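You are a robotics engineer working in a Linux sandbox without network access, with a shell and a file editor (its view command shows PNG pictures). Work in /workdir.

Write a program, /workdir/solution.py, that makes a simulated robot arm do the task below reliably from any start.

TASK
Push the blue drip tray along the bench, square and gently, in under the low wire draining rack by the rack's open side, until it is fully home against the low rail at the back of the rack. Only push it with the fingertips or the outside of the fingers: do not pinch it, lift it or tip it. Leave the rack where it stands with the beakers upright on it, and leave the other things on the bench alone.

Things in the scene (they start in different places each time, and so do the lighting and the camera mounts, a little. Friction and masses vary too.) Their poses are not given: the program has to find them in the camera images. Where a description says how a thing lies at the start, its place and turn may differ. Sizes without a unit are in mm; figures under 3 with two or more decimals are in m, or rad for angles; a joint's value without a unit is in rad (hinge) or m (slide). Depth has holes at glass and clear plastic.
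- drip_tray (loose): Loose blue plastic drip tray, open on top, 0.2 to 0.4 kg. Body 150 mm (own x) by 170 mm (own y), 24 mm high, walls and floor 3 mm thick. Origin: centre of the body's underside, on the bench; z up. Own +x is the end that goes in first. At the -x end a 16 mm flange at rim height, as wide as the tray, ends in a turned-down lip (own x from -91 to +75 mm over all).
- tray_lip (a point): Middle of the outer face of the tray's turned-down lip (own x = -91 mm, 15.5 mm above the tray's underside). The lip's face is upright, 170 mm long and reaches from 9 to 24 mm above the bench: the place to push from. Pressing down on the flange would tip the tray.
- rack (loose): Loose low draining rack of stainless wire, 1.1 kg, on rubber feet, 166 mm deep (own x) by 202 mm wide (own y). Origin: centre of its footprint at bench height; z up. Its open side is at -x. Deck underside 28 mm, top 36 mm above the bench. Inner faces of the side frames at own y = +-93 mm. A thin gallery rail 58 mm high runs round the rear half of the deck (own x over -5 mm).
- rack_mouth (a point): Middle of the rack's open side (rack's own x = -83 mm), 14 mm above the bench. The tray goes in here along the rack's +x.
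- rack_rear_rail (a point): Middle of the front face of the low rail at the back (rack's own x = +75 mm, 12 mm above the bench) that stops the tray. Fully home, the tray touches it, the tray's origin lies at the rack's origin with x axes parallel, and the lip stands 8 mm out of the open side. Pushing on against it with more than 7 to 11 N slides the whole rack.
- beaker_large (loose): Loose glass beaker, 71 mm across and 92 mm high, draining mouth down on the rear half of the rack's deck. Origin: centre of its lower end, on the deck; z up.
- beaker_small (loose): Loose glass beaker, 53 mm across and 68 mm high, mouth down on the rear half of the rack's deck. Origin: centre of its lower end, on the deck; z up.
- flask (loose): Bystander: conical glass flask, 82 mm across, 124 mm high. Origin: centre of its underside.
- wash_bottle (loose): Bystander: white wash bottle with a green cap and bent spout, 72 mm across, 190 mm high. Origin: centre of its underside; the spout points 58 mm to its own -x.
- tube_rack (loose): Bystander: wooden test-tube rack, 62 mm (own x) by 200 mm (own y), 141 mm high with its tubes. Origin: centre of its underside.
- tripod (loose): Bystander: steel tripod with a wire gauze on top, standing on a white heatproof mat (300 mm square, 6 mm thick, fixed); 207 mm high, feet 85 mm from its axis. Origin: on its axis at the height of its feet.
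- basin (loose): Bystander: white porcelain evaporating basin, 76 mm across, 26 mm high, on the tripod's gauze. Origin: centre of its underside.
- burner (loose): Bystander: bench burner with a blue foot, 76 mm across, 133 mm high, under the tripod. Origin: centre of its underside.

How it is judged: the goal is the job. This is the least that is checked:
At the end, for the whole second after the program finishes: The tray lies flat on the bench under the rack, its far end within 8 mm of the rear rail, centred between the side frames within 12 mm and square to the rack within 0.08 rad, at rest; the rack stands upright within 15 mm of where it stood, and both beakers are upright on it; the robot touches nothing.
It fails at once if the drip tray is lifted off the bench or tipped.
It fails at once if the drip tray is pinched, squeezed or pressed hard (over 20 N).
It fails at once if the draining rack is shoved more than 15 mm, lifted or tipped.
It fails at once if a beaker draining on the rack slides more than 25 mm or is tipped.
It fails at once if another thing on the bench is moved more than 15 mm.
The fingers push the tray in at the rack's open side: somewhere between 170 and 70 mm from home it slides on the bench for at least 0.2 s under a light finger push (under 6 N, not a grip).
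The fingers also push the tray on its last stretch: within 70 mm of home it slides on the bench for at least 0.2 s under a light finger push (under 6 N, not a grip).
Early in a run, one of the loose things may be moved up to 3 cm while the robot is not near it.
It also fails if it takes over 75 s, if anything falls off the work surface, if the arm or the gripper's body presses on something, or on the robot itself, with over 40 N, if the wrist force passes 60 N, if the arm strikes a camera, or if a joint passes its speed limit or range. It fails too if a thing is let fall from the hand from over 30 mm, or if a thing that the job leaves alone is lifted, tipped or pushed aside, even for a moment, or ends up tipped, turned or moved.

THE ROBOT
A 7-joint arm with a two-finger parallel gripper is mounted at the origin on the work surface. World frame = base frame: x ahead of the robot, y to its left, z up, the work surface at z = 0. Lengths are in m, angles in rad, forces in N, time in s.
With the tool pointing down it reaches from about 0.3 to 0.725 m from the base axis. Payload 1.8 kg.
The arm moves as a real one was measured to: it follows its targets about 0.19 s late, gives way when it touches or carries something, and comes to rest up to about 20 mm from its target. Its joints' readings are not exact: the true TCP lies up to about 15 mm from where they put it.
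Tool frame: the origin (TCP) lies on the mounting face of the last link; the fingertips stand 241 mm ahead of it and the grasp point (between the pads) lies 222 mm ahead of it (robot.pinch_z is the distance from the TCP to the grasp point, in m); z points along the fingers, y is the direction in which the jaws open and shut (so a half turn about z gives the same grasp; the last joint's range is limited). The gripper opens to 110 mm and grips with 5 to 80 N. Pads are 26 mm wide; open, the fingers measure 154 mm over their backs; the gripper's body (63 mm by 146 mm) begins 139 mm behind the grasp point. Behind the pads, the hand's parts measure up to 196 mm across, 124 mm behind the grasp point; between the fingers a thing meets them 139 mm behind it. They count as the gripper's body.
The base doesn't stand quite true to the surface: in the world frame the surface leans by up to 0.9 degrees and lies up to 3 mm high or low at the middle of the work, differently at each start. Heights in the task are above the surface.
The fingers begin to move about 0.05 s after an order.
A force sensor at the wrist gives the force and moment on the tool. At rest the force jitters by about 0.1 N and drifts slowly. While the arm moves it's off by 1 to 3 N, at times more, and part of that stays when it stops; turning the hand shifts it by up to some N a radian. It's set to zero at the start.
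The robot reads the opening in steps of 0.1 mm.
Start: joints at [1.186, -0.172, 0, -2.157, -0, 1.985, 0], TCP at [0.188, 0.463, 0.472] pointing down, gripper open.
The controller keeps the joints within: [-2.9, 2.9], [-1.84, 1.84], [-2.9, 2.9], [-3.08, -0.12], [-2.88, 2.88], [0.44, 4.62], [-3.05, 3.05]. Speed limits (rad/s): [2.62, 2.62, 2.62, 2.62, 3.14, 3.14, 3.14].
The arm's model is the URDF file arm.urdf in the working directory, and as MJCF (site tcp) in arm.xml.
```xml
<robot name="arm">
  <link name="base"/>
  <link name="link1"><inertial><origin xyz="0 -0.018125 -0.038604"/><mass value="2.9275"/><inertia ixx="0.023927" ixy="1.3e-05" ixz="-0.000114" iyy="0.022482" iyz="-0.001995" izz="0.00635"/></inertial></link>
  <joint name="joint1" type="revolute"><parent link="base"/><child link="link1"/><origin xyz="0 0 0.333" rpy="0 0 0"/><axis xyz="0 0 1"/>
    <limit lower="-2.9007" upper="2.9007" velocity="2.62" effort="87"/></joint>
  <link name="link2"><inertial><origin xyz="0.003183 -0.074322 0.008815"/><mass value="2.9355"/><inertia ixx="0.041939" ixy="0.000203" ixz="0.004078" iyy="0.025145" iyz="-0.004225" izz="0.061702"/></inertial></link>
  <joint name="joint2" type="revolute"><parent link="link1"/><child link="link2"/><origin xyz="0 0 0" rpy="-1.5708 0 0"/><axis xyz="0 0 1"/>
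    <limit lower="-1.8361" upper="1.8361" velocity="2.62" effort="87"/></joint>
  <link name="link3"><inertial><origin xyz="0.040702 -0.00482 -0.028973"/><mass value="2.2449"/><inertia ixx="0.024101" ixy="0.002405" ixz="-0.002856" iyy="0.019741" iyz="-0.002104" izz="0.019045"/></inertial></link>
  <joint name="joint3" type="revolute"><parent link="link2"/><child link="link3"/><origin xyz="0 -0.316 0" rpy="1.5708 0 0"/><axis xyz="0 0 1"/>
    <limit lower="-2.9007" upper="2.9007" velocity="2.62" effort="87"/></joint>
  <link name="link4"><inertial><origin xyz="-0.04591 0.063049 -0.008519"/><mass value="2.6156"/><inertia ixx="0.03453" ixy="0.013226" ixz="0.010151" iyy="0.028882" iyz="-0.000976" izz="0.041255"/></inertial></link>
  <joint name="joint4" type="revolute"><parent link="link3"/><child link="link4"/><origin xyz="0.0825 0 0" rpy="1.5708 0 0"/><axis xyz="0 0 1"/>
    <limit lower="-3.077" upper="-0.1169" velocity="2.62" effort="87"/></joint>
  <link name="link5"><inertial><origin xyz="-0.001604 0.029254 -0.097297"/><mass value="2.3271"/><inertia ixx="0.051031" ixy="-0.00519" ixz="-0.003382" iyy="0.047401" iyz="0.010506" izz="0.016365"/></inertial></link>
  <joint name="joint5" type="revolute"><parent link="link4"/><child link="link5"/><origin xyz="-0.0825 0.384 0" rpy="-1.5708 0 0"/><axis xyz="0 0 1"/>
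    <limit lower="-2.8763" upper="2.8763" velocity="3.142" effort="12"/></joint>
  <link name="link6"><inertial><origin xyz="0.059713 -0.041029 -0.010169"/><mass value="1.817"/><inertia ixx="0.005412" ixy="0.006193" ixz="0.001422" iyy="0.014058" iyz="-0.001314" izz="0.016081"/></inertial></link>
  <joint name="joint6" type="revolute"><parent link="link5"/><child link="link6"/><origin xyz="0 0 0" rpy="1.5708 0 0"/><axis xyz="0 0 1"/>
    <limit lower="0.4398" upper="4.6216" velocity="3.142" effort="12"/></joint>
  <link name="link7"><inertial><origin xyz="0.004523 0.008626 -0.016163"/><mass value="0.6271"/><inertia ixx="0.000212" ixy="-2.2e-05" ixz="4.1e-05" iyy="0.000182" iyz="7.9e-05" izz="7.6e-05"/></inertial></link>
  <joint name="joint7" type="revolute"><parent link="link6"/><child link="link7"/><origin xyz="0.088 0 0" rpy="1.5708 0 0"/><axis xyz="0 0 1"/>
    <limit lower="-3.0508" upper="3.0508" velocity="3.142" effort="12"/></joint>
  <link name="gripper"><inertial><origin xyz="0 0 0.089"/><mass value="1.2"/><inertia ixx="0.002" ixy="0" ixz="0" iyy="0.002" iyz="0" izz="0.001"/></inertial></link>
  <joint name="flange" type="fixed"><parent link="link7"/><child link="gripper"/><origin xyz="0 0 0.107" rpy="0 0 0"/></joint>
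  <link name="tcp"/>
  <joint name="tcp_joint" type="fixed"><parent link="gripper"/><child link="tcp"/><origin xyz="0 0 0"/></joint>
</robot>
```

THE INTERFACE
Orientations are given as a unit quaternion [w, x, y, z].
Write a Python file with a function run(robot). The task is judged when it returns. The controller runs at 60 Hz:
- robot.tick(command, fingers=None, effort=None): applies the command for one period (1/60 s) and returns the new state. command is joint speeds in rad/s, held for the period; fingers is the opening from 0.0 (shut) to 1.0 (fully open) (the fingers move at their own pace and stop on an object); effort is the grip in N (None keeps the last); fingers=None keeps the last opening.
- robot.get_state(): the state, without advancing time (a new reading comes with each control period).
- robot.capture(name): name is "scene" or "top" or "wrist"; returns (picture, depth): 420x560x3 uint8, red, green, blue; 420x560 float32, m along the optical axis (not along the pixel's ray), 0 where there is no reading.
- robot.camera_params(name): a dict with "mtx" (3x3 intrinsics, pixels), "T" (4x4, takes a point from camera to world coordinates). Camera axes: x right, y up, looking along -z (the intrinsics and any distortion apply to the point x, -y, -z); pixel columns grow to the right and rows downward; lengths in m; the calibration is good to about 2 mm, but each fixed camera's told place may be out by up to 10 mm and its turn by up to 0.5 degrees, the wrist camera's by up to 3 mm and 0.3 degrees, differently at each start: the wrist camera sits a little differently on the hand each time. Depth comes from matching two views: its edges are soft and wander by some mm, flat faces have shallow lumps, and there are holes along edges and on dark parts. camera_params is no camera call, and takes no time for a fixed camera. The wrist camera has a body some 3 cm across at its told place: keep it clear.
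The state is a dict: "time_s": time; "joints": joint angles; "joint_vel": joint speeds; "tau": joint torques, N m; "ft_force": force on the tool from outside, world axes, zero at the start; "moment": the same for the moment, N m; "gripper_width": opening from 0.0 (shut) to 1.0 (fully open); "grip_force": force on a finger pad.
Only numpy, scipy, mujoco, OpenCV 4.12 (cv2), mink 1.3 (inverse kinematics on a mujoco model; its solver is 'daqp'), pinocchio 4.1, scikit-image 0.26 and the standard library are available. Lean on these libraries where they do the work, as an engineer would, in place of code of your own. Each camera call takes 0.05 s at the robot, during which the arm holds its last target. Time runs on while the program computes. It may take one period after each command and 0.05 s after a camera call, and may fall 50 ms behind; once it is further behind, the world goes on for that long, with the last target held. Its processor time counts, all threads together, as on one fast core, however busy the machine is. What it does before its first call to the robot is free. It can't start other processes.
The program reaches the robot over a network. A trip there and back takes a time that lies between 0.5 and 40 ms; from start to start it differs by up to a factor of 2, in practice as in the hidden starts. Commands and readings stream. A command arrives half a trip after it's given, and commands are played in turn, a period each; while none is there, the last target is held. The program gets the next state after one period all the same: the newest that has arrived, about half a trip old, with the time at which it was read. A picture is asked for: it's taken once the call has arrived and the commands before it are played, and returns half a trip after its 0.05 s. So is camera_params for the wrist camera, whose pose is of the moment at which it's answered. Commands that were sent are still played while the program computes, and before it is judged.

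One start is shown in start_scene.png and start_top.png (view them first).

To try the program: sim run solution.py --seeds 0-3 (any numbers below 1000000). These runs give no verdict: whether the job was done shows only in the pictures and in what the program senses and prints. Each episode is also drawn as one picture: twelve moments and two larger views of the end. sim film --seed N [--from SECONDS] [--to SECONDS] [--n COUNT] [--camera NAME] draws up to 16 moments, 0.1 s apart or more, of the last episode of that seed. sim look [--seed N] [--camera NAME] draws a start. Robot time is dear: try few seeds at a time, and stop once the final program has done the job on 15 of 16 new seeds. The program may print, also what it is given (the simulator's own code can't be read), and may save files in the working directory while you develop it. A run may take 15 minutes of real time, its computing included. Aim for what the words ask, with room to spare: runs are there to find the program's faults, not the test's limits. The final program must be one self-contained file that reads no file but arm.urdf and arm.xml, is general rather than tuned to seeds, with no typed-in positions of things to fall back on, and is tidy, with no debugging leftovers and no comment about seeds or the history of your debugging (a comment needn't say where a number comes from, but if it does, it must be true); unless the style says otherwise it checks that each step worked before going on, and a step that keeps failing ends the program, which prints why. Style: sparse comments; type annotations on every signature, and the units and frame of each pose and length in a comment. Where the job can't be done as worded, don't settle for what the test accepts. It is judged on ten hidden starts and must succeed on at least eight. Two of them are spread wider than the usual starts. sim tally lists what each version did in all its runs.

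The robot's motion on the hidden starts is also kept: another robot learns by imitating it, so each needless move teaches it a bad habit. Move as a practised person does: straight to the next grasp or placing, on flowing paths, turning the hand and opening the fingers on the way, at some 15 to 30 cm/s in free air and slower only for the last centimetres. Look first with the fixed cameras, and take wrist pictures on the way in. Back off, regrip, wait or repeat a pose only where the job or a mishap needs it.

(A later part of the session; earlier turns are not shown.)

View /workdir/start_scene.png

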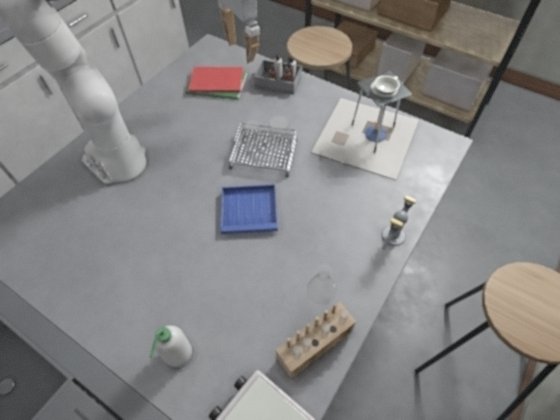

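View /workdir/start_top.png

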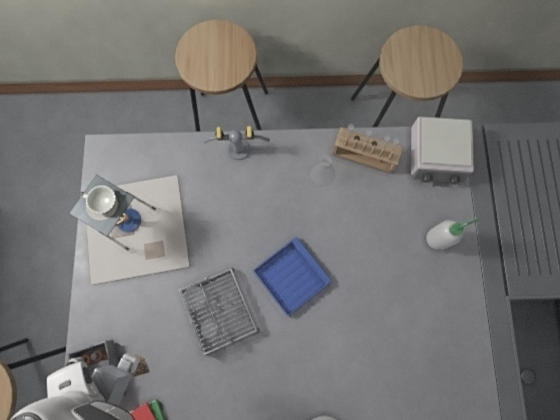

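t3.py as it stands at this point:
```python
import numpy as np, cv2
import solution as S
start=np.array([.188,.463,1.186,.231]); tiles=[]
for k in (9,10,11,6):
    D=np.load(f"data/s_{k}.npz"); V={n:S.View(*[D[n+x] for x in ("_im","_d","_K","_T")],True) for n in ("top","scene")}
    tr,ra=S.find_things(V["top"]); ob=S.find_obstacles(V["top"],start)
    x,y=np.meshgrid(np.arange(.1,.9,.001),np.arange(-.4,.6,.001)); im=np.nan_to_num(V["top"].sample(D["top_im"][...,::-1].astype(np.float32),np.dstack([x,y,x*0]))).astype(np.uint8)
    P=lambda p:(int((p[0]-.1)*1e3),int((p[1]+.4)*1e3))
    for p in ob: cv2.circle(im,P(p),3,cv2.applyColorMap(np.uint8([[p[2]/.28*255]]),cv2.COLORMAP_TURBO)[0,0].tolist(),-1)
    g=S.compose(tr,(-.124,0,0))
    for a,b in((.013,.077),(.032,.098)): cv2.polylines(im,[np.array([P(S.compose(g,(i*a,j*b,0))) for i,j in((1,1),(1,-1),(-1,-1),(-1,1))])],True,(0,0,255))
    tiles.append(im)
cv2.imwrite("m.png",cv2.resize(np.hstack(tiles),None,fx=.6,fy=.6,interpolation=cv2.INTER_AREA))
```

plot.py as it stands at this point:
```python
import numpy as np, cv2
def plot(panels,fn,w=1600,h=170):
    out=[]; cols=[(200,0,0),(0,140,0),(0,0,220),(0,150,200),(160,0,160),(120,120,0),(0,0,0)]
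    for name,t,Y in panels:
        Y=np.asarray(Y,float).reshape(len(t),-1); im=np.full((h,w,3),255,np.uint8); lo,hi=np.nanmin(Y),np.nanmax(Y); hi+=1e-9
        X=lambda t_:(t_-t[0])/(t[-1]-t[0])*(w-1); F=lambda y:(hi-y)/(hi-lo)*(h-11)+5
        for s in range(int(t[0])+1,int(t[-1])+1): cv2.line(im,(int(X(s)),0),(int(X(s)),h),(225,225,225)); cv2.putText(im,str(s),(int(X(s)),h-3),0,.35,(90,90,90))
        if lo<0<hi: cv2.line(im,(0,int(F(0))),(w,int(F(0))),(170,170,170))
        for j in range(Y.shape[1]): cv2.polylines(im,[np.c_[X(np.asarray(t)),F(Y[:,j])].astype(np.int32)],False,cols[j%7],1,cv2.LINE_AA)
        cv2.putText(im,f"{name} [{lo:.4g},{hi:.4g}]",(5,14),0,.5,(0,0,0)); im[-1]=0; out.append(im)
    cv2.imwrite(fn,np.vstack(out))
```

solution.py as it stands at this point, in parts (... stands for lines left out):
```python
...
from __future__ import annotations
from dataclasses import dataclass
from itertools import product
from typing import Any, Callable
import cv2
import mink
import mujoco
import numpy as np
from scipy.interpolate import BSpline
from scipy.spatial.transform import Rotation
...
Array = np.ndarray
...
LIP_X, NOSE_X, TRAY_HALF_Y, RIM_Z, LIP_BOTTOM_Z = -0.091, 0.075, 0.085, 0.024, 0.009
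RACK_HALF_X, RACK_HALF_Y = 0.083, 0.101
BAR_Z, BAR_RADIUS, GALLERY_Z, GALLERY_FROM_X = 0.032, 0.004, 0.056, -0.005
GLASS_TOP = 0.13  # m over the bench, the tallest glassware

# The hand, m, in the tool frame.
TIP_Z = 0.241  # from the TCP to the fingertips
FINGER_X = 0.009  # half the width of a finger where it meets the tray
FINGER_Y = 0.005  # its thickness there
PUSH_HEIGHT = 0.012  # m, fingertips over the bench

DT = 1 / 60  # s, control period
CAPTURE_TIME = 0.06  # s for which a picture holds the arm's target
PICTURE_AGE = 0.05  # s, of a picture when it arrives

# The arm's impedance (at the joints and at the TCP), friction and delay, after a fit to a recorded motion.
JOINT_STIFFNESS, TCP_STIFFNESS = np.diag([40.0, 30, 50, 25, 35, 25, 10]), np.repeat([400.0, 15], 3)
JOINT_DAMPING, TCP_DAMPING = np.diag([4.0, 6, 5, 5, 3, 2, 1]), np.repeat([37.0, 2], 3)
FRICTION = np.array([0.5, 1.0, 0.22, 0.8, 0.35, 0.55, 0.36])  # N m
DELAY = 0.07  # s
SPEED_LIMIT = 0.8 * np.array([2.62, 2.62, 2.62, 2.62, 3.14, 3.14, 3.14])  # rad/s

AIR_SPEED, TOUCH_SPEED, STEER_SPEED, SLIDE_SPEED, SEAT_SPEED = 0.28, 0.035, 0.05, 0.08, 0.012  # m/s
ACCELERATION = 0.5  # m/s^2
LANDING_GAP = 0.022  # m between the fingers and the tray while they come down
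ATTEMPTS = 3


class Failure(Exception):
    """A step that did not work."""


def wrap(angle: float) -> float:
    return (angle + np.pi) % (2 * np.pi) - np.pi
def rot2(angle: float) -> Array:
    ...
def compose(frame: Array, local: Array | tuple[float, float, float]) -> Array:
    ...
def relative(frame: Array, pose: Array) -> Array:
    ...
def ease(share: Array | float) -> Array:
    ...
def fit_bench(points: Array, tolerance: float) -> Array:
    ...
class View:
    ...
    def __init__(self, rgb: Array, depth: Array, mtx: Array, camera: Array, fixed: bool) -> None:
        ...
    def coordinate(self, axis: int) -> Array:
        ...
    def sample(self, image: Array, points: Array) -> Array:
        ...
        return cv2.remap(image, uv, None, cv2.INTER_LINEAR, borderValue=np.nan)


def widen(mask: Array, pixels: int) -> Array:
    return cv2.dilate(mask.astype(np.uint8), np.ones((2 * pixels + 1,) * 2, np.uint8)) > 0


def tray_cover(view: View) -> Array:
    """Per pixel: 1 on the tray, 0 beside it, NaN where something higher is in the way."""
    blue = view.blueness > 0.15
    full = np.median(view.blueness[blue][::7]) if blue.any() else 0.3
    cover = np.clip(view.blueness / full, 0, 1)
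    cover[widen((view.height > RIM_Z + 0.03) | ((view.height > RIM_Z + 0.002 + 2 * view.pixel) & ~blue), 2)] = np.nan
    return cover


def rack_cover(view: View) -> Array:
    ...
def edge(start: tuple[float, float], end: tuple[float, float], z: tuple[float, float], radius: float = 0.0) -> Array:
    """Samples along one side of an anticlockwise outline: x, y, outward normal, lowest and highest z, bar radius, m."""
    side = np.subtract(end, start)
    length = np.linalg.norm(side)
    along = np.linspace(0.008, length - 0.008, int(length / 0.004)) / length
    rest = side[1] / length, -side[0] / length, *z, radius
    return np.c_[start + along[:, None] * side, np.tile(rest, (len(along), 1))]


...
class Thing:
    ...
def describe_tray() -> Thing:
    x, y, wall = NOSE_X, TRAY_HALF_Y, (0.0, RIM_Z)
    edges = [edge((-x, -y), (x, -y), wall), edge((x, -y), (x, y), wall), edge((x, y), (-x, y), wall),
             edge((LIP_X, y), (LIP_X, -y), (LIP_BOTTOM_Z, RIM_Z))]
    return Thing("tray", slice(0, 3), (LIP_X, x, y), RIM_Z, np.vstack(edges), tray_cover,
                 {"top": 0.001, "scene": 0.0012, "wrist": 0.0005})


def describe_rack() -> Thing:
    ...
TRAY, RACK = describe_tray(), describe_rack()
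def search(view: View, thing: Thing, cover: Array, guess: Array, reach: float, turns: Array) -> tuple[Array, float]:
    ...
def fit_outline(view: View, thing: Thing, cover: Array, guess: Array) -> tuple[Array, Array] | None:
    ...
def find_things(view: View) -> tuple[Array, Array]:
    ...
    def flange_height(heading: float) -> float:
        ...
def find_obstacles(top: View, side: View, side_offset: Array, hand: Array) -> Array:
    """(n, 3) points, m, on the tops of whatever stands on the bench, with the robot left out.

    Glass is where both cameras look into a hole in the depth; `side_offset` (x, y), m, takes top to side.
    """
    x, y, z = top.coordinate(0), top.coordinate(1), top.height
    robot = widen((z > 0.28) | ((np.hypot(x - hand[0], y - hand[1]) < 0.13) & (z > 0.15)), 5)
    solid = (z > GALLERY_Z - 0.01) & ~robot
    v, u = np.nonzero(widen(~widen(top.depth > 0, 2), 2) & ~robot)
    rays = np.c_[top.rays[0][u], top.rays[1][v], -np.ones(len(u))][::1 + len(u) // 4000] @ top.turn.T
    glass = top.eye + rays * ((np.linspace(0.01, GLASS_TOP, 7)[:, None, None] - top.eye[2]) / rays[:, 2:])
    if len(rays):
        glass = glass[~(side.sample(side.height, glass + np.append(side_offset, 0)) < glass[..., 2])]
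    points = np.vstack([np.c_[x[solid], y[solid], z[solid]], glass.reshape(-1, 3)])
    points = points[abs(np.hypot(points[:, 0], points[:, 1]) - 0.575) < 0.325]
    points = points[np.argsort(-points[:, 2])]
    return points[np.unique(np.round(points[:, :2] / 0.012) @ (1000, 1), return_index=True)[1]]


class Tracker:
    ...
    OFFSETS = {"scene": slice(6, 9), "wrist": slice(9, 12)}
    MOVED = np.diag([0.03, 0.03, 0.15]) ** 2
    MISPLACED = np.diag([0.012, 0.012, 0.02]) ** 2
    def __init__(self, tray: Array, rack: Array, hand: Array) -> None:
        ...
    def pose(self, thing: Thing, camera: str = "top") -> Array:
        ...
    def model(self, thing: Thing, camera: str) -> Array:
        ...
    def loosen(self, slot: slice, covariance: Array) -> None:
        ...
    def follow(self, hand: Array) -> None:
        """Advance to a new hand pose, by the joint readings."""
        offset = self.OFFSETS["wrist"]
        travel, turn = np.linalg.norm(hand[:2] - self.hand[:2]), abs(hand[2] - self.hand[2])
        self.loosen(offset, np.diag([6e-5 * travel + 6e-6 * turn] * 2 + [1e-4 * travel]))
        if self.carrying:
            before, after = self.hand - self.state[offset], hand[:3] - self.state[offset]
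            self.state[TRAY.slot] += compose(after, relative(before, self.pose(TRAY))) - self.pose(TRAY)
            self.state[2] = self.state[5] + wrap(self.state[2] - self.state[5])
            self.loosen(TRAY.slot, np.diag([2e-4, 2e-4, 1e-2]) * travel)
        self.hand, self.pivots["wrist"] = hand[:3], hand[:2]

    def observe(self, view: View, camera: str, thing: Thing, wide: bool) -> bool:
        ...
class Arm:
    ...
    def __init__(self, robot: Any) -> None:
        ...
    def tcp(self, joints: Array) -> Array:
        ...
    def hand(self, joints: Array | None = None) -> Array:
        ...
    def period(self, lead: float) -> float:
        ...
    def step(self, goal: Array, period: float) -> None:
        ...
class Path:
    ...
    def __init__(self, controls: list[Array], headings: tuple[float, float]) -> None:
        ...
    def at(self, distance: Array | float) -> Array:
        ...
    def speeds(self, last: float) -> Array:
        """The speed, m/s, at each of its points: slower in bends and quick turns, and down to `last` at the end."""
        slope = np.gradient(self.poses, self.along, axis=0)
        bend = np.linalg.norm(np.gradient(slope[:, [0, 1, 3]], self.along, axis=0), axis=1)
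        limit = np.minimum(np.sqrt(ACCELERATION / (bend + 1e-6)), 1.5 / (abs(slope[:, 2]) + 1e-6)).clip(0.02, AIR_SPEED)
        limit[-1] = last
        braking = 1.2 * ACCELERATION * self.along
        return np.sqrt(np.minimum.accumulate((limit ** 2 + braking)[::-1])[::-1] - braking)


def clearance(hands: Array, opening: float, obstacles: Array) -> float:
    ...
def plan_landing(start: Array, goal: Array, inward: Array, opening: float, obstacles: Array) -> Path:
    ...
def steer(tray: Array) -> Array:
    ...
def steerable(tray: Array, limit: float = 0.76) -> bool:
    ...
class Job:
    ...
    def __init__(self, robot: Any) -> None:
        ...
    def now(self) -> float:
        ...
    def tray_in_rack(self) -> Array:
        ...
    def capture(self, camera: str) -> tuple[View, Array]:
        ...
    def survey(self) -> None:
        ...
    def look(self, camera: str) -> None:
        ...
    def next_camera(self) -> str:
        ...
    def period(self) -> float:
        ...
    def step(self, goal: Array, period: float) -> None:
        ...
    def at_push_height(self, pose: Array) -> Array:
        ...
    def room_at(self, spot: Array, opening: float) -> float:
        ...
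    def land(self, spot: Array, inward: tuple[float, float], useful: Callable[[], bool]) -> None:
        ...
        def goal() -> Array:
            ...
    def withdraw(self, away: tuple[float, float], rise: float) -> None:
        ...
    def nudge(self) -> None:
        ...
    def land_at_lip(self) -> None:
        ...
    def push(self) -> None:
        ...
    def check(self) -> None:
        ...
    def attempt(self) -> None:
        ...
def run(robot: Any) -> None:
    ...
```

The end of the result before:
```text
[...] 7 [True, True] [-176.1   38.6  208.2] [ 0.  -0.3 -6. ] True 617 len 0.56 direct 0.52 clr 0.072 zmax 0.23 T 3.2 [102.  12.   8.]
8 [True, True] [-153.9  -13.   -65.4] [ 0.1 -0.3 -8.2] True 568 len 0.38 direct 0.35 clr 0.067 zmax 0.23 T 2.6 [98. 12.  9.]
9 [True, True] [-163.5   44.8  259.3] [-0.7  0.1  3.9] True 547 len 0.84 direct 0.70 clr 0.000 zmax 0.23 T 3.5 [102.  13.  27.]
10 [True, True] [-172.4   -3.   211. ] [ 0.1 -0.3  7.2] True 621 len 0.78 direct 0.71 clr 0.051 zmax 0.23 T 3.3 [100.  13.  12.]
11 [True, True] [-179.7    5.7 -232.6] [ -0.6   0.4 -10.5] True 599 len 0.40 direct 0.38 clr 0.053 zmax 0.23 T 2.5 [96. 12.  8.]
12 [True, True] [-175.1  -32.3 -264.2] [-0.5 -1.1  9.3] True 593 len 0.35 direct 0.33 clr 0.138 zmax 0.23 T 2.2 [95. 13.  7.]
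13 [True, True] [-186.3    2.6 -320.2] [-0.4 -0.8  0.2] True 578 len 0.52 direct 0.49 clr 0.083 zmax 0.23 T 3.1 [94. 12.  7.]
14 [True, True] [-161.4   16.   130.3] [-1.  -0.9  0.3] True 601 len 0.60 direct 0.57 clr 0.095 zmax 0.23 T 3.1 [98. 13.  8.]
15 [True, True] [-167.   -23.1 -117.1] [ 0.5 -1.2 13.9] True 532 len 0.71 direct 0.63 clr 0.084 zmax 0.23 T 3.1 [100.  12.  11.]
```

```bash
cd /workdir; cat > t3.py <<'E'
import numpy as np, cv2
import solution as S
np.set_printoptions(precision=3,suppress=True,linewidth=170)
start=np.array([.188,.463,1.186,.231])
D=np.load(f"data/s_9.npz"); V={n:S.View(*[D[n+x] for x in ("_im","_d","_K","_T")],True) for n in ("top","scene")}
tr,ra=S.find_things(V["top"]); T=S.Tracker(tr,ra,start)
for n in V: [T.observe(V[n],n,th,True) for th in (S.TRAY,S.RACK)]
ob=S.find_obstacles(V["top"],V["scene"],(T.pose(S.TRAY,"scene")-T.pose(S.TRAY))[:2],start)
o=np.array([np.r_[S.relative(T.pose(S.TRAY),p)[:2],p[2]] for p in ob]); o=o[(abs(o[:,0]+.12)<.1)&(abs(o[:,1])<.2)]
print((o[np.argsort(-o[:,1])][:24]*1e3).round().T)
for op in (1,.75): print([S.clearance(np.r_[S.compose(T.pose(S.TRAY),(-.122,s,0)),.012][None],op,ob).round(3) for s in (-.016,0,.012,.016)])
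E
python t3.py; sim run dev.py --seeds 0-0
cat > an.py <<'E'
import numpy as np, pickle, sys
import solution as S
from plot import plot
np.set_printoptions(precision=1,suppress=True,linewidth=190)
L,OBS,PIC,PH,cams,mount=pickle.load(open(f"data/r_{sys.argv[1]}.pkl","rb"))
t=L[:,5]; E=np.array([np.interp(t-S.DELAY,L[:,0],L[:,1+j])-L[:,6+j] for j in range(4)]).T; h=L[:,3]
R=lambda X:np.c_[X[:,0]*np.cos(h)+X[:,1]*np.sin(h),-X[:,0]*np.sin(h)+X[:,1]*np.cos(h)]
F=L[:,13:16]; rel=L[:,10:13]; sp=np.linalg.norm(np.gradient(L[:,[6,7,9]],t,axis=0),axis=1)
low=L[:,20]<.03
plot([("err along,lat,z mm",t,np.c_[R(E),E[:,3]]*1e3),("speed",t,sp),("F along,lat,z",t,np.c_[R(F),F[:,2]]),("nose y, y mm, th/10",t,np.c_[rel[:,1]+.075*np.sin(rel[:,2]),rel[:,1],rel[:,2]/10]*1e3),("x",t,rel[:,0]*1e3),
 ("grip x+100,y,th/10",t,np.c_[L[:,17]+.1,L[:,18],L[:,19]/10]*1e3*low[:,None]),("tip z",t,L[:,20].clip(0,.03)*1e3),("hand offset",t,L[:,30:33]*1e3)],"m.png")
if len(sys.argv)>2:
  for tt,c,n,w,r,pre,fit,hand,r0,r1 in OBS:
    if fit: print(f"{tt:5.2f} {c:5} {n} {int(w)} {int(r)}",S.relative(pre,fit[0])*1e3,np.sqrt(np.diag(fit[1]))*1e3,"nose",S.compose(r1,(.075,0,0))*1e3)
E
python an.py 0 v
```

View /workdir/m.png

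```text
[[-177. -182. -172. -153. -191. -167. -183. -179. -202. -142. -158. -208. -107. -105. -148. -173. -143. -134. -197. -183. -200. -164. -175. -197.]
 [ -45.  -48.  -52.  -54.  -57.  -60.  -63.  -64.  -66.  -66.  -66.  -68.  -68.  -70.  -72.  -72.  -73.  -76.  -77.  -79.  -79.  -80.  -80.  -82.]
 [  70.   70.   70.   10.   70.   70.  110.  110.   50.   10.  130.   30.  130.  130.  110.  130.  110.   90.   90.  130.   90.  130.  130.  110.]]
[np.float64(0.0), np.float64(0.0), np.float64(0.004), np.float64(0.007)]
[np.float64(0.0), np.float64(0.005), np.float64(0.007), np.float64(0.007)]
seed 0: ran (10.67 s, 0.07 s of it while the program computed)
  peaks (forces smoothed over 0.04 s; joint_speed as a share of its limit): {'wrist_N': 4.36, 'joint_speed': 0.47}
  printed:
    The tray is home: -0.3 mm from the rail, 0.7 mm off centre, turned -0.001 rad.
    [('land', 0.12), ('push', 3.66), ('withdraw', 8.57)] 9.3583
    log 0
seed 0 drawn, picture: /workdir/pics/film_18_0.png
1 run
 0.12 top   tray 1 1 [-0.7 -1.2 -4. ] [ 0.6  0.6 10. ] nose [-165.8   31.7  176. ]
 0.12 scene tray 1 1 [14.5 11.4 13.8] [0.6 0.5 9.4] nose [-165.8   32.   178.7]
 0.12 top   rack 1 1 [-2.3  2.7 38.4] [0.7 0.6 9.8] nose [-162.2   35.5  140.7]
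 0.12 scene rack 1 1 [  1.   -4.1 -31.3] [ 0.7  1.  12.2] nose [-162.7   35.4  150.1]
 0.99 top   tray 1 1 [-0.  -0.3 -6.7] [ 0.6  0.6 10. ] nose [-162.7   35.1  147.8]
 0.99 top   rack 1 1 [-0.2  0.9  2. ] [0.6 0.6 9.3] nose [-162.5   34.9  147. ]
 1.41 top   tray 1 1 [-0.  -0.3 -4.4] [0.6 0.6 9.9] nose [-162.5   34.7  145.8]
 1.41 top   rack 1 1 [-0.5 -0.1 -1.2] [ 0.8  1.  12.6] nose [-162.4   34.6  146.2]
 1.84 wrist tray 1 1 [-11.4  -5.6  19. ] [ 1.4  0.7 11.2] nose [-162.4   34.7  147.3]
 1.84 wrist rack 1 1 [-5.1  0.3  1.9] [0.4 0.3 5.2] nose [-159.6   34.2  144.9]
 2.26 scene tray 1 1 [-0.4  0.4 10.1] [0.6 0.5 9.5] nose [-159.6   34.3  145.8]
 2.26 scene rack 1 1 [ 1.8 -1.3  4.2] [ 0.9  1.1 12.2] nose [-159.7   34.4  145.7]
 2.69 wrist tray 1 1 [ 0.2  4.5 -0.9] [0.3 0.3 4.8] nose [-159.7   34.5  145.2]
 2.99 top   tray 1 1 [-0.7  0.3 -6.3] [ 1.   1.6 16.2] nose [-159.7   34.4  144.8]
 2.99 top   rack 1 1 [ 2.2  0.  10. ] [0.6 0.6 9.3] nose [-159.9   34.5  143.7]
 3.29 wrist tray 1 1 [3.3 1.  1.6] [0.4 0.4 6.8] nose [-159.9   34.5  143.7]
 3.59 scene tray 1 1 [-0.9 -1.4 29.2] [ 2.4  1.3 27.3] nose [-159.9   34.6  144. ]
 3.59 scene rack 1 1 [  1.9  -3.7 -19.6] [ 2.   1.3 17.8] nose [-160.    34.6  144.7]
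 3.89 wrist tray 1 1 [ 1.9 -1.   2. ] [0.4 0.4 8.7] nose [-160.    34.6  144.8]
 4.18 top   tray 0 1 [ 2.2 -0.5 -6.3] [ 1.4  2.9 17. ] nose [-152.6   35.5  131.6]
 4.18 top   rack 1 1 [ 1.3 -0.5  8.6] [0.7 0.6 9.1] nose [-152.7   35.6  130.7]
 4.47 wrist tray 0 1 [2.1 0.8 2.9] [0.4 0.4 8.5] nose [-132.7   25.    47.5]
 4.77 scene tray 0 1 [ 0.5  1.9 19.2] [ 1.8  0.9 24.2] nose [-115.9   10.8  -38.9]
 4.77 scene rack 1 1 [-0.7 -3.6 -5.1] [ 2.4  1.9 17.5] nose [-115.8   11.   -38.3]
 5.06 wrist tray 0 1 [-0.2  1.1 -7.8] [0.4 0.5 8.5] nose [-102.9    2.8  -65.3]
 5.35 top   tray 0 1 [ 2.  -1.1  7.5] [ 1.6  2.8 24.6] nose [-88.4  -0.3 -47.7]
 5.35 top   rack 0 1 [ 1.3  0.7 -3.7] [0.6 0.6 9.2] nose [-88.5  -0.4 -47.4]
 5.64 wrist tray 0 1 [-0.5  0.1 -2.7] [0.4 0.5 8.5] nose [-73.   -0.6 -33.9]
 5.93 wrist tray 0 1 [-0.  0. -0.] [0.4 0.5 8.5] nose [-52.    0.3 -19.6]
 6.22 wrist tray 0 1 [ 0.1 -0.  -0.2] [0.4 0.5 8.8] nose [-27.9   0.6  -9.8]
 6.52 wrist tray 0 1 [ 0.  -0.  -0.3] [ 0.5  0.5 10.3] nose [-5.4  0.9 -5.2]
 6.52 wrist rack 0 1 [-0.2 -2.2 -1.8] [1.3 1.2 6.5] nose [-5.1  2.4 -4.5]
 6.81 wrist tray 0 1 [0.  0.  0.2] [ 0.7  0.6 11.9] nose [18.5  2.3 -1.5]
 6.81 wrist rack 0 1 [ 0.4 -0.6  2.1] [0.8 1.1 6.1] nose [18.3  2.7 -2.4]
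 7.10 wrist tray 0 1 [-0.1  0.   0.9] [ 1.   0.7 12.5] nose [41.6  1.8 -0.3]
 7.10 wrist rack 0 1 [ 0.5 -0.5  0.6] [0.7 1.1 5.8] nose [41.4  2.  -0.6]
 7.39 wrist tray 0 1 [ 0.  -0.   0.6] [45.8 20.1 12.6] nose [61.6  1.6  0.8]
 7.39 wrist rack 0 1 [ 0.1 -0.8  0.2] [0.5 0.6 5.5] nose [61.6  1.8  0.7]
 7.68 wrist tray 0 1 [-0.  -0.   0.4] [45.8 20.1 12.3] nose [66.6  1.2 -0.1]
 7.68 wrist rack 0 1 [ 0.1 -0.1  3.8] [0.5 0.6 6.5] nose [66.6  1.2 -0.8]
 7.97 wrist tray 0 1 [0.2 0.  0.5] [45.8 20.  12.6] nose [70.7  0.7 -0.2]
 7.97 wrist rack 0 1 [ 0.1 -0.1  1.2] [0.5 0.5 6.5] nose [70.7  0.7 -0.4]
 8.28 wrist tray 0 1 [ 0.3  0.  -1.9] [45.8 20.  12.5] nose [75.4  0.7 -0.6]
 8.28 wrist rack 0 1 [ 0.3 -0.2 -0.5] [0.5 0.5 7.3] nose [75.3  0.7 -0.5]
 8.57 wrist tray 0 1 [ 0.  -0.   0.3] [45.8 20.1 12.6] nose [75.5  0.6 -0.3]
 8.57 wrist rack 0 1 [ 0.3  0.  -0.1] [0.5 0.5 6.8] nose [75.4  0.6 -0.3]
 8.88 wrist tray 0 1 [-0.9  0.  -3.2] [45.9 19.9 13.3] nose [75.2  0.6 -1. ]
 8.88 wrist rack 0 1 [-0.5 -0.1 -0.6] [0.5 0.5 7.3] nose [75.4  0.6 -1. ]
 9.18 wrist tray 0 1 [-1.4  0.  -0.3] [45.8 20.   7.3] nose [75.2  0.6 -1.1]
 9.18 wrist rack 0 1 [-0.6  0.1 -0.1] [0.4 0.5 5.8] nose [75.3  0.6 -1.1]
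```

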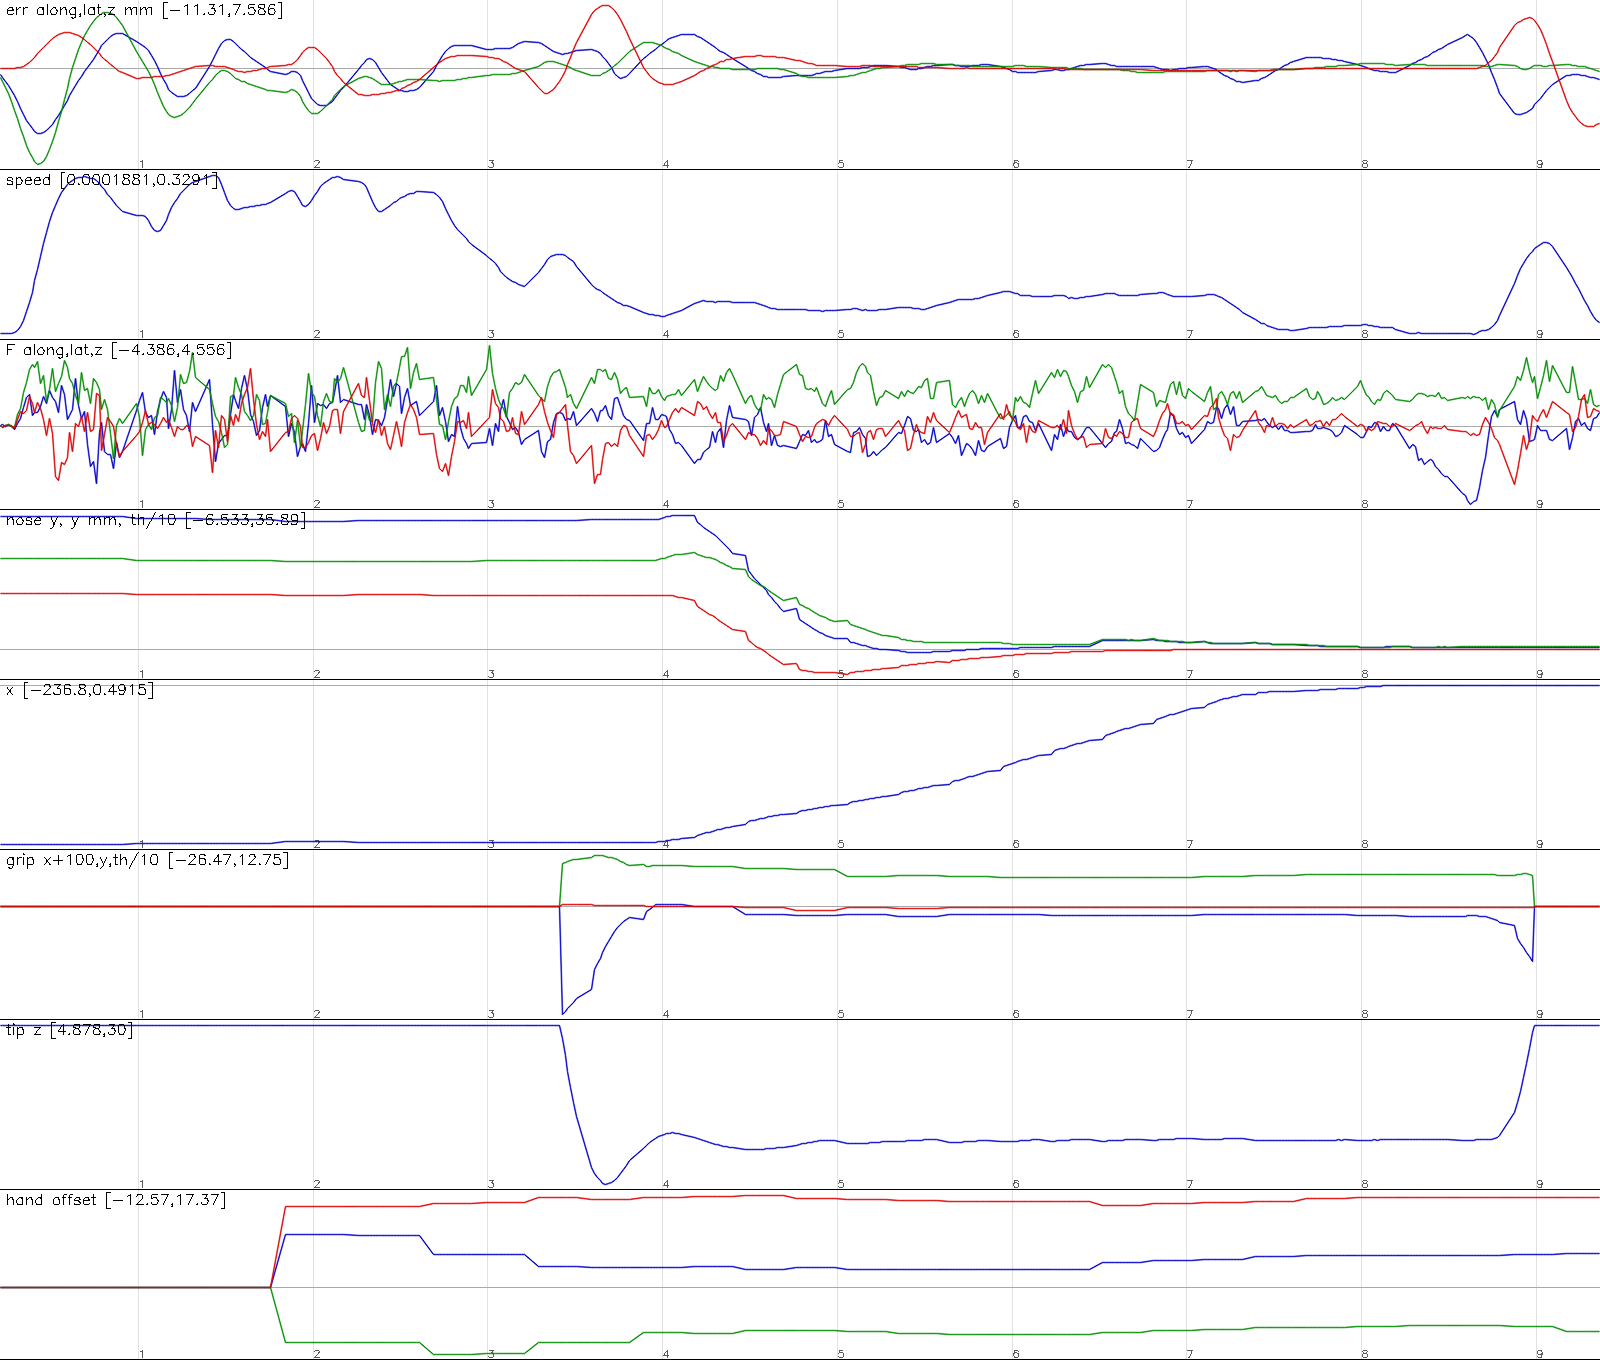

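View /workdir/pics/film_18_0.png

```bash
cd /workdir; cat > t4.py <<'E'
import numpy as np, pickle, sys, mujoco
import solution as S
np.set_printoptions(precision=3,suppress=True,linewidth=190)
L,OBS,PIC,PH,cams,mount=pickle.load(open(f"data/r_{sys.argv[1]}.pkl","rb"))
t=L[:,5]; q=L[:,33:40]; print("clock-state",np.median(L[:,0]-t), [round(p[4]["time_s"]-p[3]["time_s"],3) for p in PIC[:9]])
m=mujoco.MjModel.from_xml_path("arm.xml"); d=mujoco.MjData(m)
from scipy.interpolate import CubicSpline
k=np.r_[True,np.diff(t)>0]; sp=CubicSpline(t[k],q[k])
def tcp(q):
    d.qpos[:]=q; mujoco.mj_kinematics(m,d); T=np.eye(4); T[:3,:3]=d.site_xmat[0].reshape(3,3); T[:3,3]=d.site_xpos[0]; return T
for age in (0,.025,.04,.05,.06,.075,.09):
    o=[]
    for n,im,de,b,a in PIC:
        if n!="wrist" or a["time_s"]>4: continue
        v=S.View(im,de,cams[n]["mtx"],tcp(sp(a["time_s"]-age))@mount,False); c=S.tray_cover(v)
        g,_=S.search(v,S.TRAY,c,L[0,21:24],.06,np.linspace(-.1,.1,5)); f=S.fit_outline(v,S.TRAY,c,g); 
        if f: o.append(np.r_[f[0],v.bench@(*f[0][:2],1)]*1e3)
    print(age,np.array(o).round(1).ravel())
E
python t4.py 0
```

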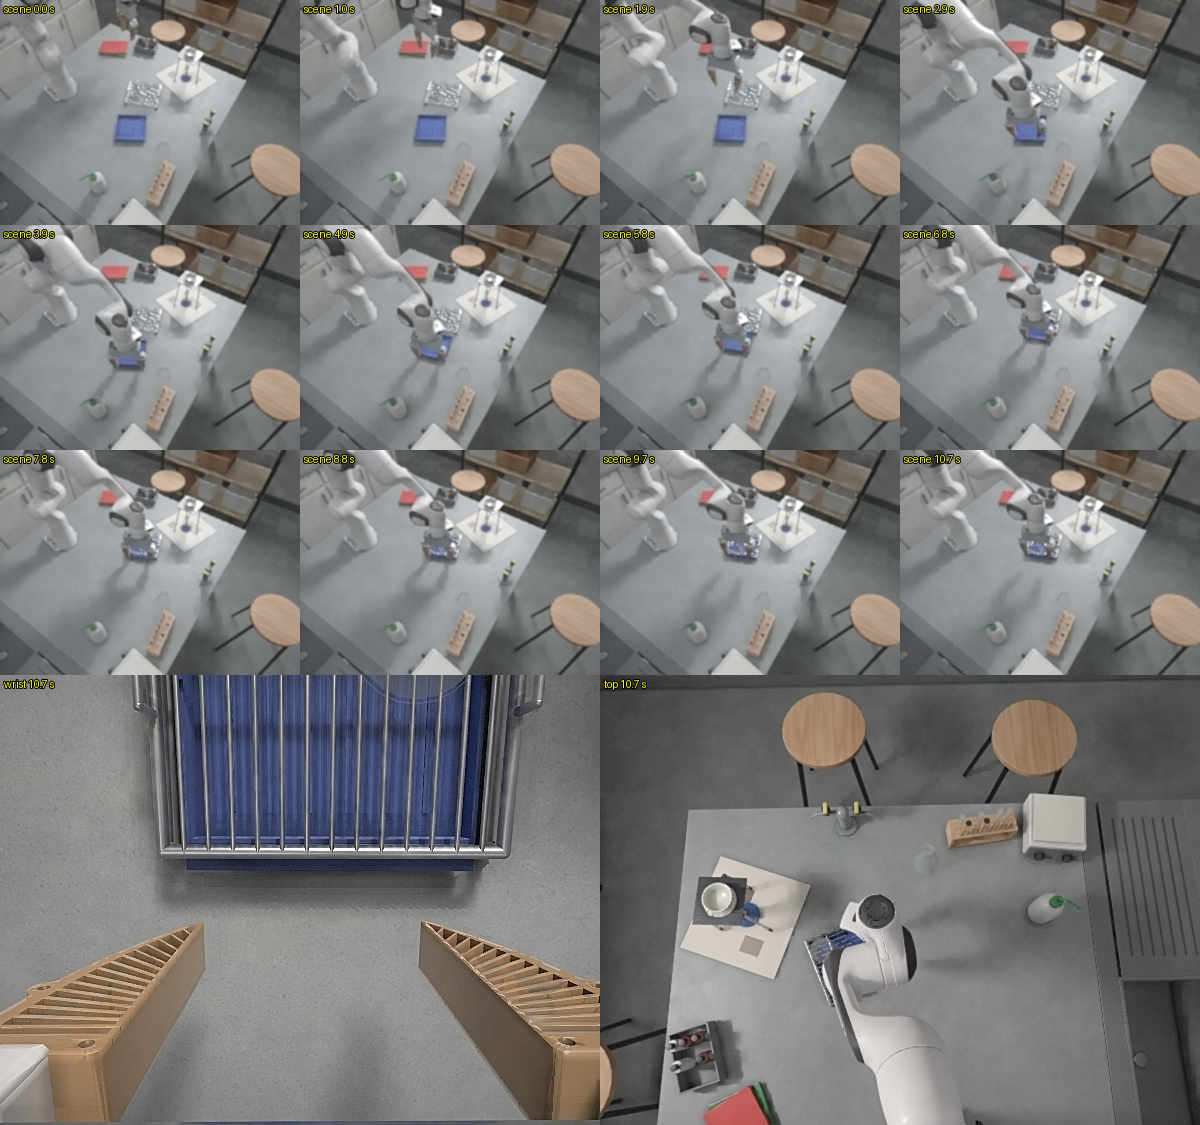

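```text
clock-state -3.333333333332966e-05 [0.058, 0.058, 0.067, 0.067, 0.067, 0.067, 0.067, 0.067, 0.067]
0 [ 547.4    0.6 2161.3    8.2  536.6   -8.6 2132.3    0.2  526.2    4.  2128.7   -0.1  526.3    7.7 2129.     8.9]
0.025 [ 541.2    4.2 2145.5    9.9  533.1   -3.1 2130.     3.6  526.3    3.8 2128.5    2.8  526.5    7.  2129.6    8. ]
0.04 [ 537.6    6.3 2136.5   11.   531.1    0.1 2128.2    5.6  526.2    3.8 2128.5    4.3  526.6    6.5 2129.8    7.5]
0.05 [ 535.3    7.7 2130.7   11.6  529.7    2.2 2126.9    7.   526.2    3.8 2128.5    5.3  526.6    6.2 2130.     7.1]
0.06 [ 532.9    9.1 2124.6   12.3  528.4    4.4 2125.5    8.3  526.1    3.8 2128.5    6.2  526.6    5.9 2130.1    6.6]
0.075 [ 529.4   11.2 2115.8   13.2  526.3    7.7 2123.2   10.4  526.     4.  2128.6    7.6  526.6    5.4 2130.3    6. ]
0.09 [ 525.9   13.3 2106.8   14.2  524.3   11.  2120.7   12.4  525.8    4.3 2128.7    9.1  526.5    4.8 2130.5    5.4]
```

```bash
cd /workdir; cat > t5.py <<'E'
import numpy as np, pickle, mujoco
import solution as S
from scipy.optimize import least_squares
np.set_printoptions(precision=3,suppress=True,linewidth=190)
L=pickle.load(open("data/r_0.pkl","rb"))[0]; L=L[L[:,5]<4.0]
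log,_=pickle.load(open("data/ex0.pkl","rb")); log=log[:620]
sets=[(L[:,5],L[:,33:40],L[:,40:47]),(np.array([s["time_s"] for q,s in log]),np.array([s["joints"] for _,s in log]),np.array([q for q,s in log]))]
m=mujoco.MjModel.from_xml_path("arm.xml"); m.opt.gravity[:]=0; m.opt.timestep=1/240; m.dof_solimp[:,:2]=.9999; m.dof_solref[:,0]=.01
def sim(p,t,q,T):
    m.dof_frictionloss[:]=abs(p[2:9]); d=mujoco.MjData(m); d.qpos[:]=q[0]; J=np.zeros((6,7)); ts=np.arange(t[0],t[-1]+.01,1/240)
    tt=np.c_[t-1/60+1e-4,t].ravel(); TT=np.stack([np.vstack([q[:1],T[:-1]]),T],1).reshape(-1,7); tt=np.maximum.accumulate(tt)
    X=np.array([np.interp(ts-p[0],tt,TT[:,j]) for j in range(7)]).T; f=q[0].copy(); o=[]
    for x in X:
        o.append(d.qpos.copy()); f+=(x-f)*(1-np.exp(-1/240/abs(p[1]))); mujoco.mj_step1(m,d); mujoco.mj_jacSite(m,d,J[:3],J[3:],0)
        d.qfrc_applied[:]=(S.JOINT_STIFFNESS+J.T@(S.TCP_STIFFNESS[:,None]*J))@(f-d.qpos)-p[16]*(S.JOINT_DAMPING+J.T@(S.TCP_DAMPING[:,None]*J))@d.qvel-p[9:16]+d.qfrc_bias
        mujoco.mj_step2(m,d)
    o=np.array(o); return np.array([np.interp(t,ts,o[:,j]) for j in range(7)]).T-q
p0=np.r_[.05,.02,.6,1.1,.26,.93,.5,.62,.4,-.3,-1.25,.05,.32,0.01,0.01,0.01,1]
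f=lambda p:np.vstack([sim(p,*s) for s in sets]).ravel()
print(f(p0).reshape(-1,7).std(0)*1e3); r=least_squares(f,p0,diff_step=.03,max_nfev=12,x_scale=np.r_[.01,.01,[.1]*14,.05]); print(r.x,r.fun.reshape(-1,7).std(0)*1e3)
E
OMP_NUM_THREADS=1 python t5.py
```

```text
[5.016 5.88  2.805 4.637 0.015 2.972 8.26 ]
[ 0.049  0.035  0.811  1.27   0.461  0.991  0.5    0.608  0.387  0.124 -1.232  0.473  0.562  0.299  0.042  0.001  1.056] [1.228 1.326 1.99  0.904 0.018 1.507 1.574]
```

```bash
cd /workdir; cat > e2.py <<'E'
exec(open("ed.py").read())
rep("FINGER_X = 0.009","FINGER_X = 0.011")
rep("PICTURE_AGE = 0.05 ","PICTURE_AGE = 0.054 ")
rep("CAPTURE_TIME = 0.06 ","CAPTURE_TIME = 0.065 ")
rep("DELAY = 0.07 ","DELAY = 0.078 ")
rep("[0.5, 1.0, 0.22, 0.8, 0.35, 0.55, 0.36]","[0.6, 1.1, 0.25, 0.9, 0.35, 0.58, 0.37]")
rep("""             edge((LIP_X, y), (LIP_X, -y), (LIP_BOTTOM_Z, RIM_Z))]
""","""             edge((LIP_X, y), (LIP_X, -y), (LIP_BOTTOM_Z, RIM_Z)),
             edge((LIP_X, -y), (LIP_X + 0.008, -y), flange), edge((LIP_X + 0.008, y), (LIP_X, y), flange)]
""")
rep("x, y, wall = NOSE_X, TRAY_HALF_Y, (0.0, RIM_Z)","x, y, wall, flange = NOSE_X, TRAY_HALF_Y, (0.0, RIM_Z), (RIM_Z - 0.003, RIM_Z)")
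rep("    along = np.linspace(0.008, length - 0.008, int(length / 0.004)) / length\n","    margin = min(0.008, 0.3 * length)\n    along = np.linspace(margin, length - margin, max(3, int(length / 0.004))) / length\n")
rep("""        self.loosen(offset, np.diag([6e-5 * travel + 6e-6 * turn] * 2 + [1e-4 * travel]))
""","""        drift = np.diag([6e-5 * travel + 6e-6 * turn] * 2 + [1e-4 * travel])
        self.covariance += np.kron(np.outer(*[(-int(self.carrying), 0, 0, 1)] * 2), drift)
""")
rep("""    if len(rays):
        glass = glass[~(side.sample(side.height, glass + np.append(side_offset, 0)) < glass[..., 2])]
""","""    if len(rays):
        ceiling = np.where(glass_holes(side), np.float32(1), np.nan_to_num(side.height))
        glass = glass[~(side.sample(ceiling, glass + np.append(side_offset, 0)) < glass[..., 2] + 0.01)]
""")
rep("widen(~widen(top.depth > 0, 2), 2) & ~robot","glass_holes(top) & ~robot")
rep("def tray_cover(",'''def glass_holes(view: View) -> Array:
    """The holes in the depth that are too large to be speckle."""
    return widen(~widen(view.depth > 0, 2), 2)


def tray_cover(''')
rep("""        limit[-1] = last
""","""        limit = np.minimum(limit, last + BRAKE * (self.length - self.along))
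""")
rep("ATTEMPTS = 3\n","ATTEMPTS = 3\nBRAKE = 1.5\n")
open("solution.py","w").write(s)
E
python e2.py; python t3.py; cat > landsim.py <<'E'
import numpy as np, mujoco, solution as S
from plot import plot
class Fake:
    def __init__(s,q):
        s.m=mujoco.MjModel.from_xml_path("arm.xml"); s.m.opt.gravity[:]=0; s.m.opt.timestep=1/240; s.m.dof_frictionloss[:]=[.75,1.27,.4,.99,.5,.61,.39]
        s.m.dof_solimp[:,:2]=.9999; s.m.dof_solref[:,0]=.01
        s.d=mujoco.MjData(s.m); s.d.qpos[:]=q; s.t=np.array(q,float); s.f=s.t.copy(); s.buf=[s.t.copy()]*12; s.bias=np.array([0,-1.23,.2,.5,0,0,0])
    def get_state(s): return dict(time_s=s.d.time,joints=s.d.qpos.copy())
    def tick(s,c,fingers=None):
        s.t=s.t+c/60; J=np.zeros((6,7))
        for i in range(4):
            s.buf.append(s.t); s.f+=(s.buf.pop(0)-s.f)*(1-np.exp(-1/240/.035)); mujoco.mj_step1(s.m,s.d); mujoco.mj_jacSite(s.m,s.d,J[:3],J[3:],0)
            s.d.qfrc_applied[:]=(S.JOINT_STIFFNESS+J.T@(S.TCP_STIFFNESS[:,None]*J))@(s.f-s.d.qpos)-1.056*(S.JOINT_DAMPING+J.T@(S.TCP_DAMPING[:,None]*J))@s.d.qvel-s.bias+s.d.qfrc_bias
            mujoco.mj_step2(s.m,s.d)
        return s.get_state()
def trial(g):
    r=Fake([1.186,-.172,0,-2.157,0,1.985,0]); a=S.Arm(r); g=np.r_[g,.012]; e=S.rot2(g[2])[:,0]; p=S.plan_landing(a.goal,g,e,1.,np.zeros((0,3))); sp=p.speeds(.035); d=v=0; k=0; L=[]; T=0
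    while d<p.length+.03:
        k+=1; dt=a.period(.032 if k%15>=12 else 0); v+=np.clip(np.interp(d,p.along,sp)-v,-dt,.5*dt); d+=v*dt
        a.step(p.at(d)+np.r_[e,0,0]*max(0,d-p.length),dt); h=a.hand(); L.append([a.state["time_s"],h[3],(g-h)[:2]@e,v]); T=a.clock if d<p.length else T
        if k%15==14:
            for i in range(4): a.state=r.tick(np.zeros(7))
    L=np.array(L); return L,T,L[:,1].min()*1e3,(L[np.argmax(L[:,1]<.028),2]+.006)*1e3
if __name__=="__main__":
  for b in (100,2.5,1.8,1.3,1.0):
    S.BRAKE=b; R=[trial(np.array(g)) for g in ((.58,-.08,2.1),(.41,.40,-1.45),(.66,.26,-1.6),(.35,.27,-.78))]
    print(b,np.round([r[1:] for r in R],1).T.tolist())
    if b==1.3: plot([("v",r[0][:,0],r[0][:,3]) for r in R]+[("z",r[0][:,0],r[0][:,1].clip(0,.04)) for r in R],"m.png")
E
python landsim.py
```

View /workdir/m.png

```text
[[-176. -180. -172. -189. -152. -163. -179. -182. -202. -145. -208. -159. -173. -175. -197. -138. -179. -164. -205. -165. -147. -212. -189. -198.]
 [ -46.  -46.  -52.  -56.  -57.  -60.  -64.  -66.  -66.  -67.  -68.  -72.  -72.  -74.  -77.  -78.  -80.  -80.  -82.  -84.  -85.  -85.  -86.  -86.]
 [  50.   70.   70.   70.   10.   50.  110.  110.   50.   10.   30.   50.  130.  130.   90.   10.  130.  130.   90.  130.   90.   70.  130.  110.]]
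[np.float64(0.005), np.float64(0.012), np.float64(0.012), np.float64(0.012)]
[np.float64(0.011), np.float64(0.012), np.float64(0.014), np.float64(0.017)]
100 [[3.6, 2.7, 3.3, 2.4], [6.7, 8.5, 6.2, 8.1], [21.2, 23.1, 22.9, 23.3]]
2.5 [[3.7, 2.8, 3.4, 2.5], [8.8, 10.5, 9.0, 10.9], [21.5, 23.6, 23.7, 24.0]]
1.8 [[3.8, 2.9, 3.5, 2.6], [10.8, 11.2, 10.6, 11.4], [20.5, 23.9, 24.1, 24.6]]
1.3 [[3.9, 3.1, 3.7, 2.8], [10.8, 10.8, 11.3, 11.5], [22.5, 23.7, 24.0, 24.6]]
1.0 [[4.2, 3.3, 4.0, 3.0], [10.8, 10.5, 10.8, 11.5], [22.2, 23.2, 24.8, 23.5]]
```

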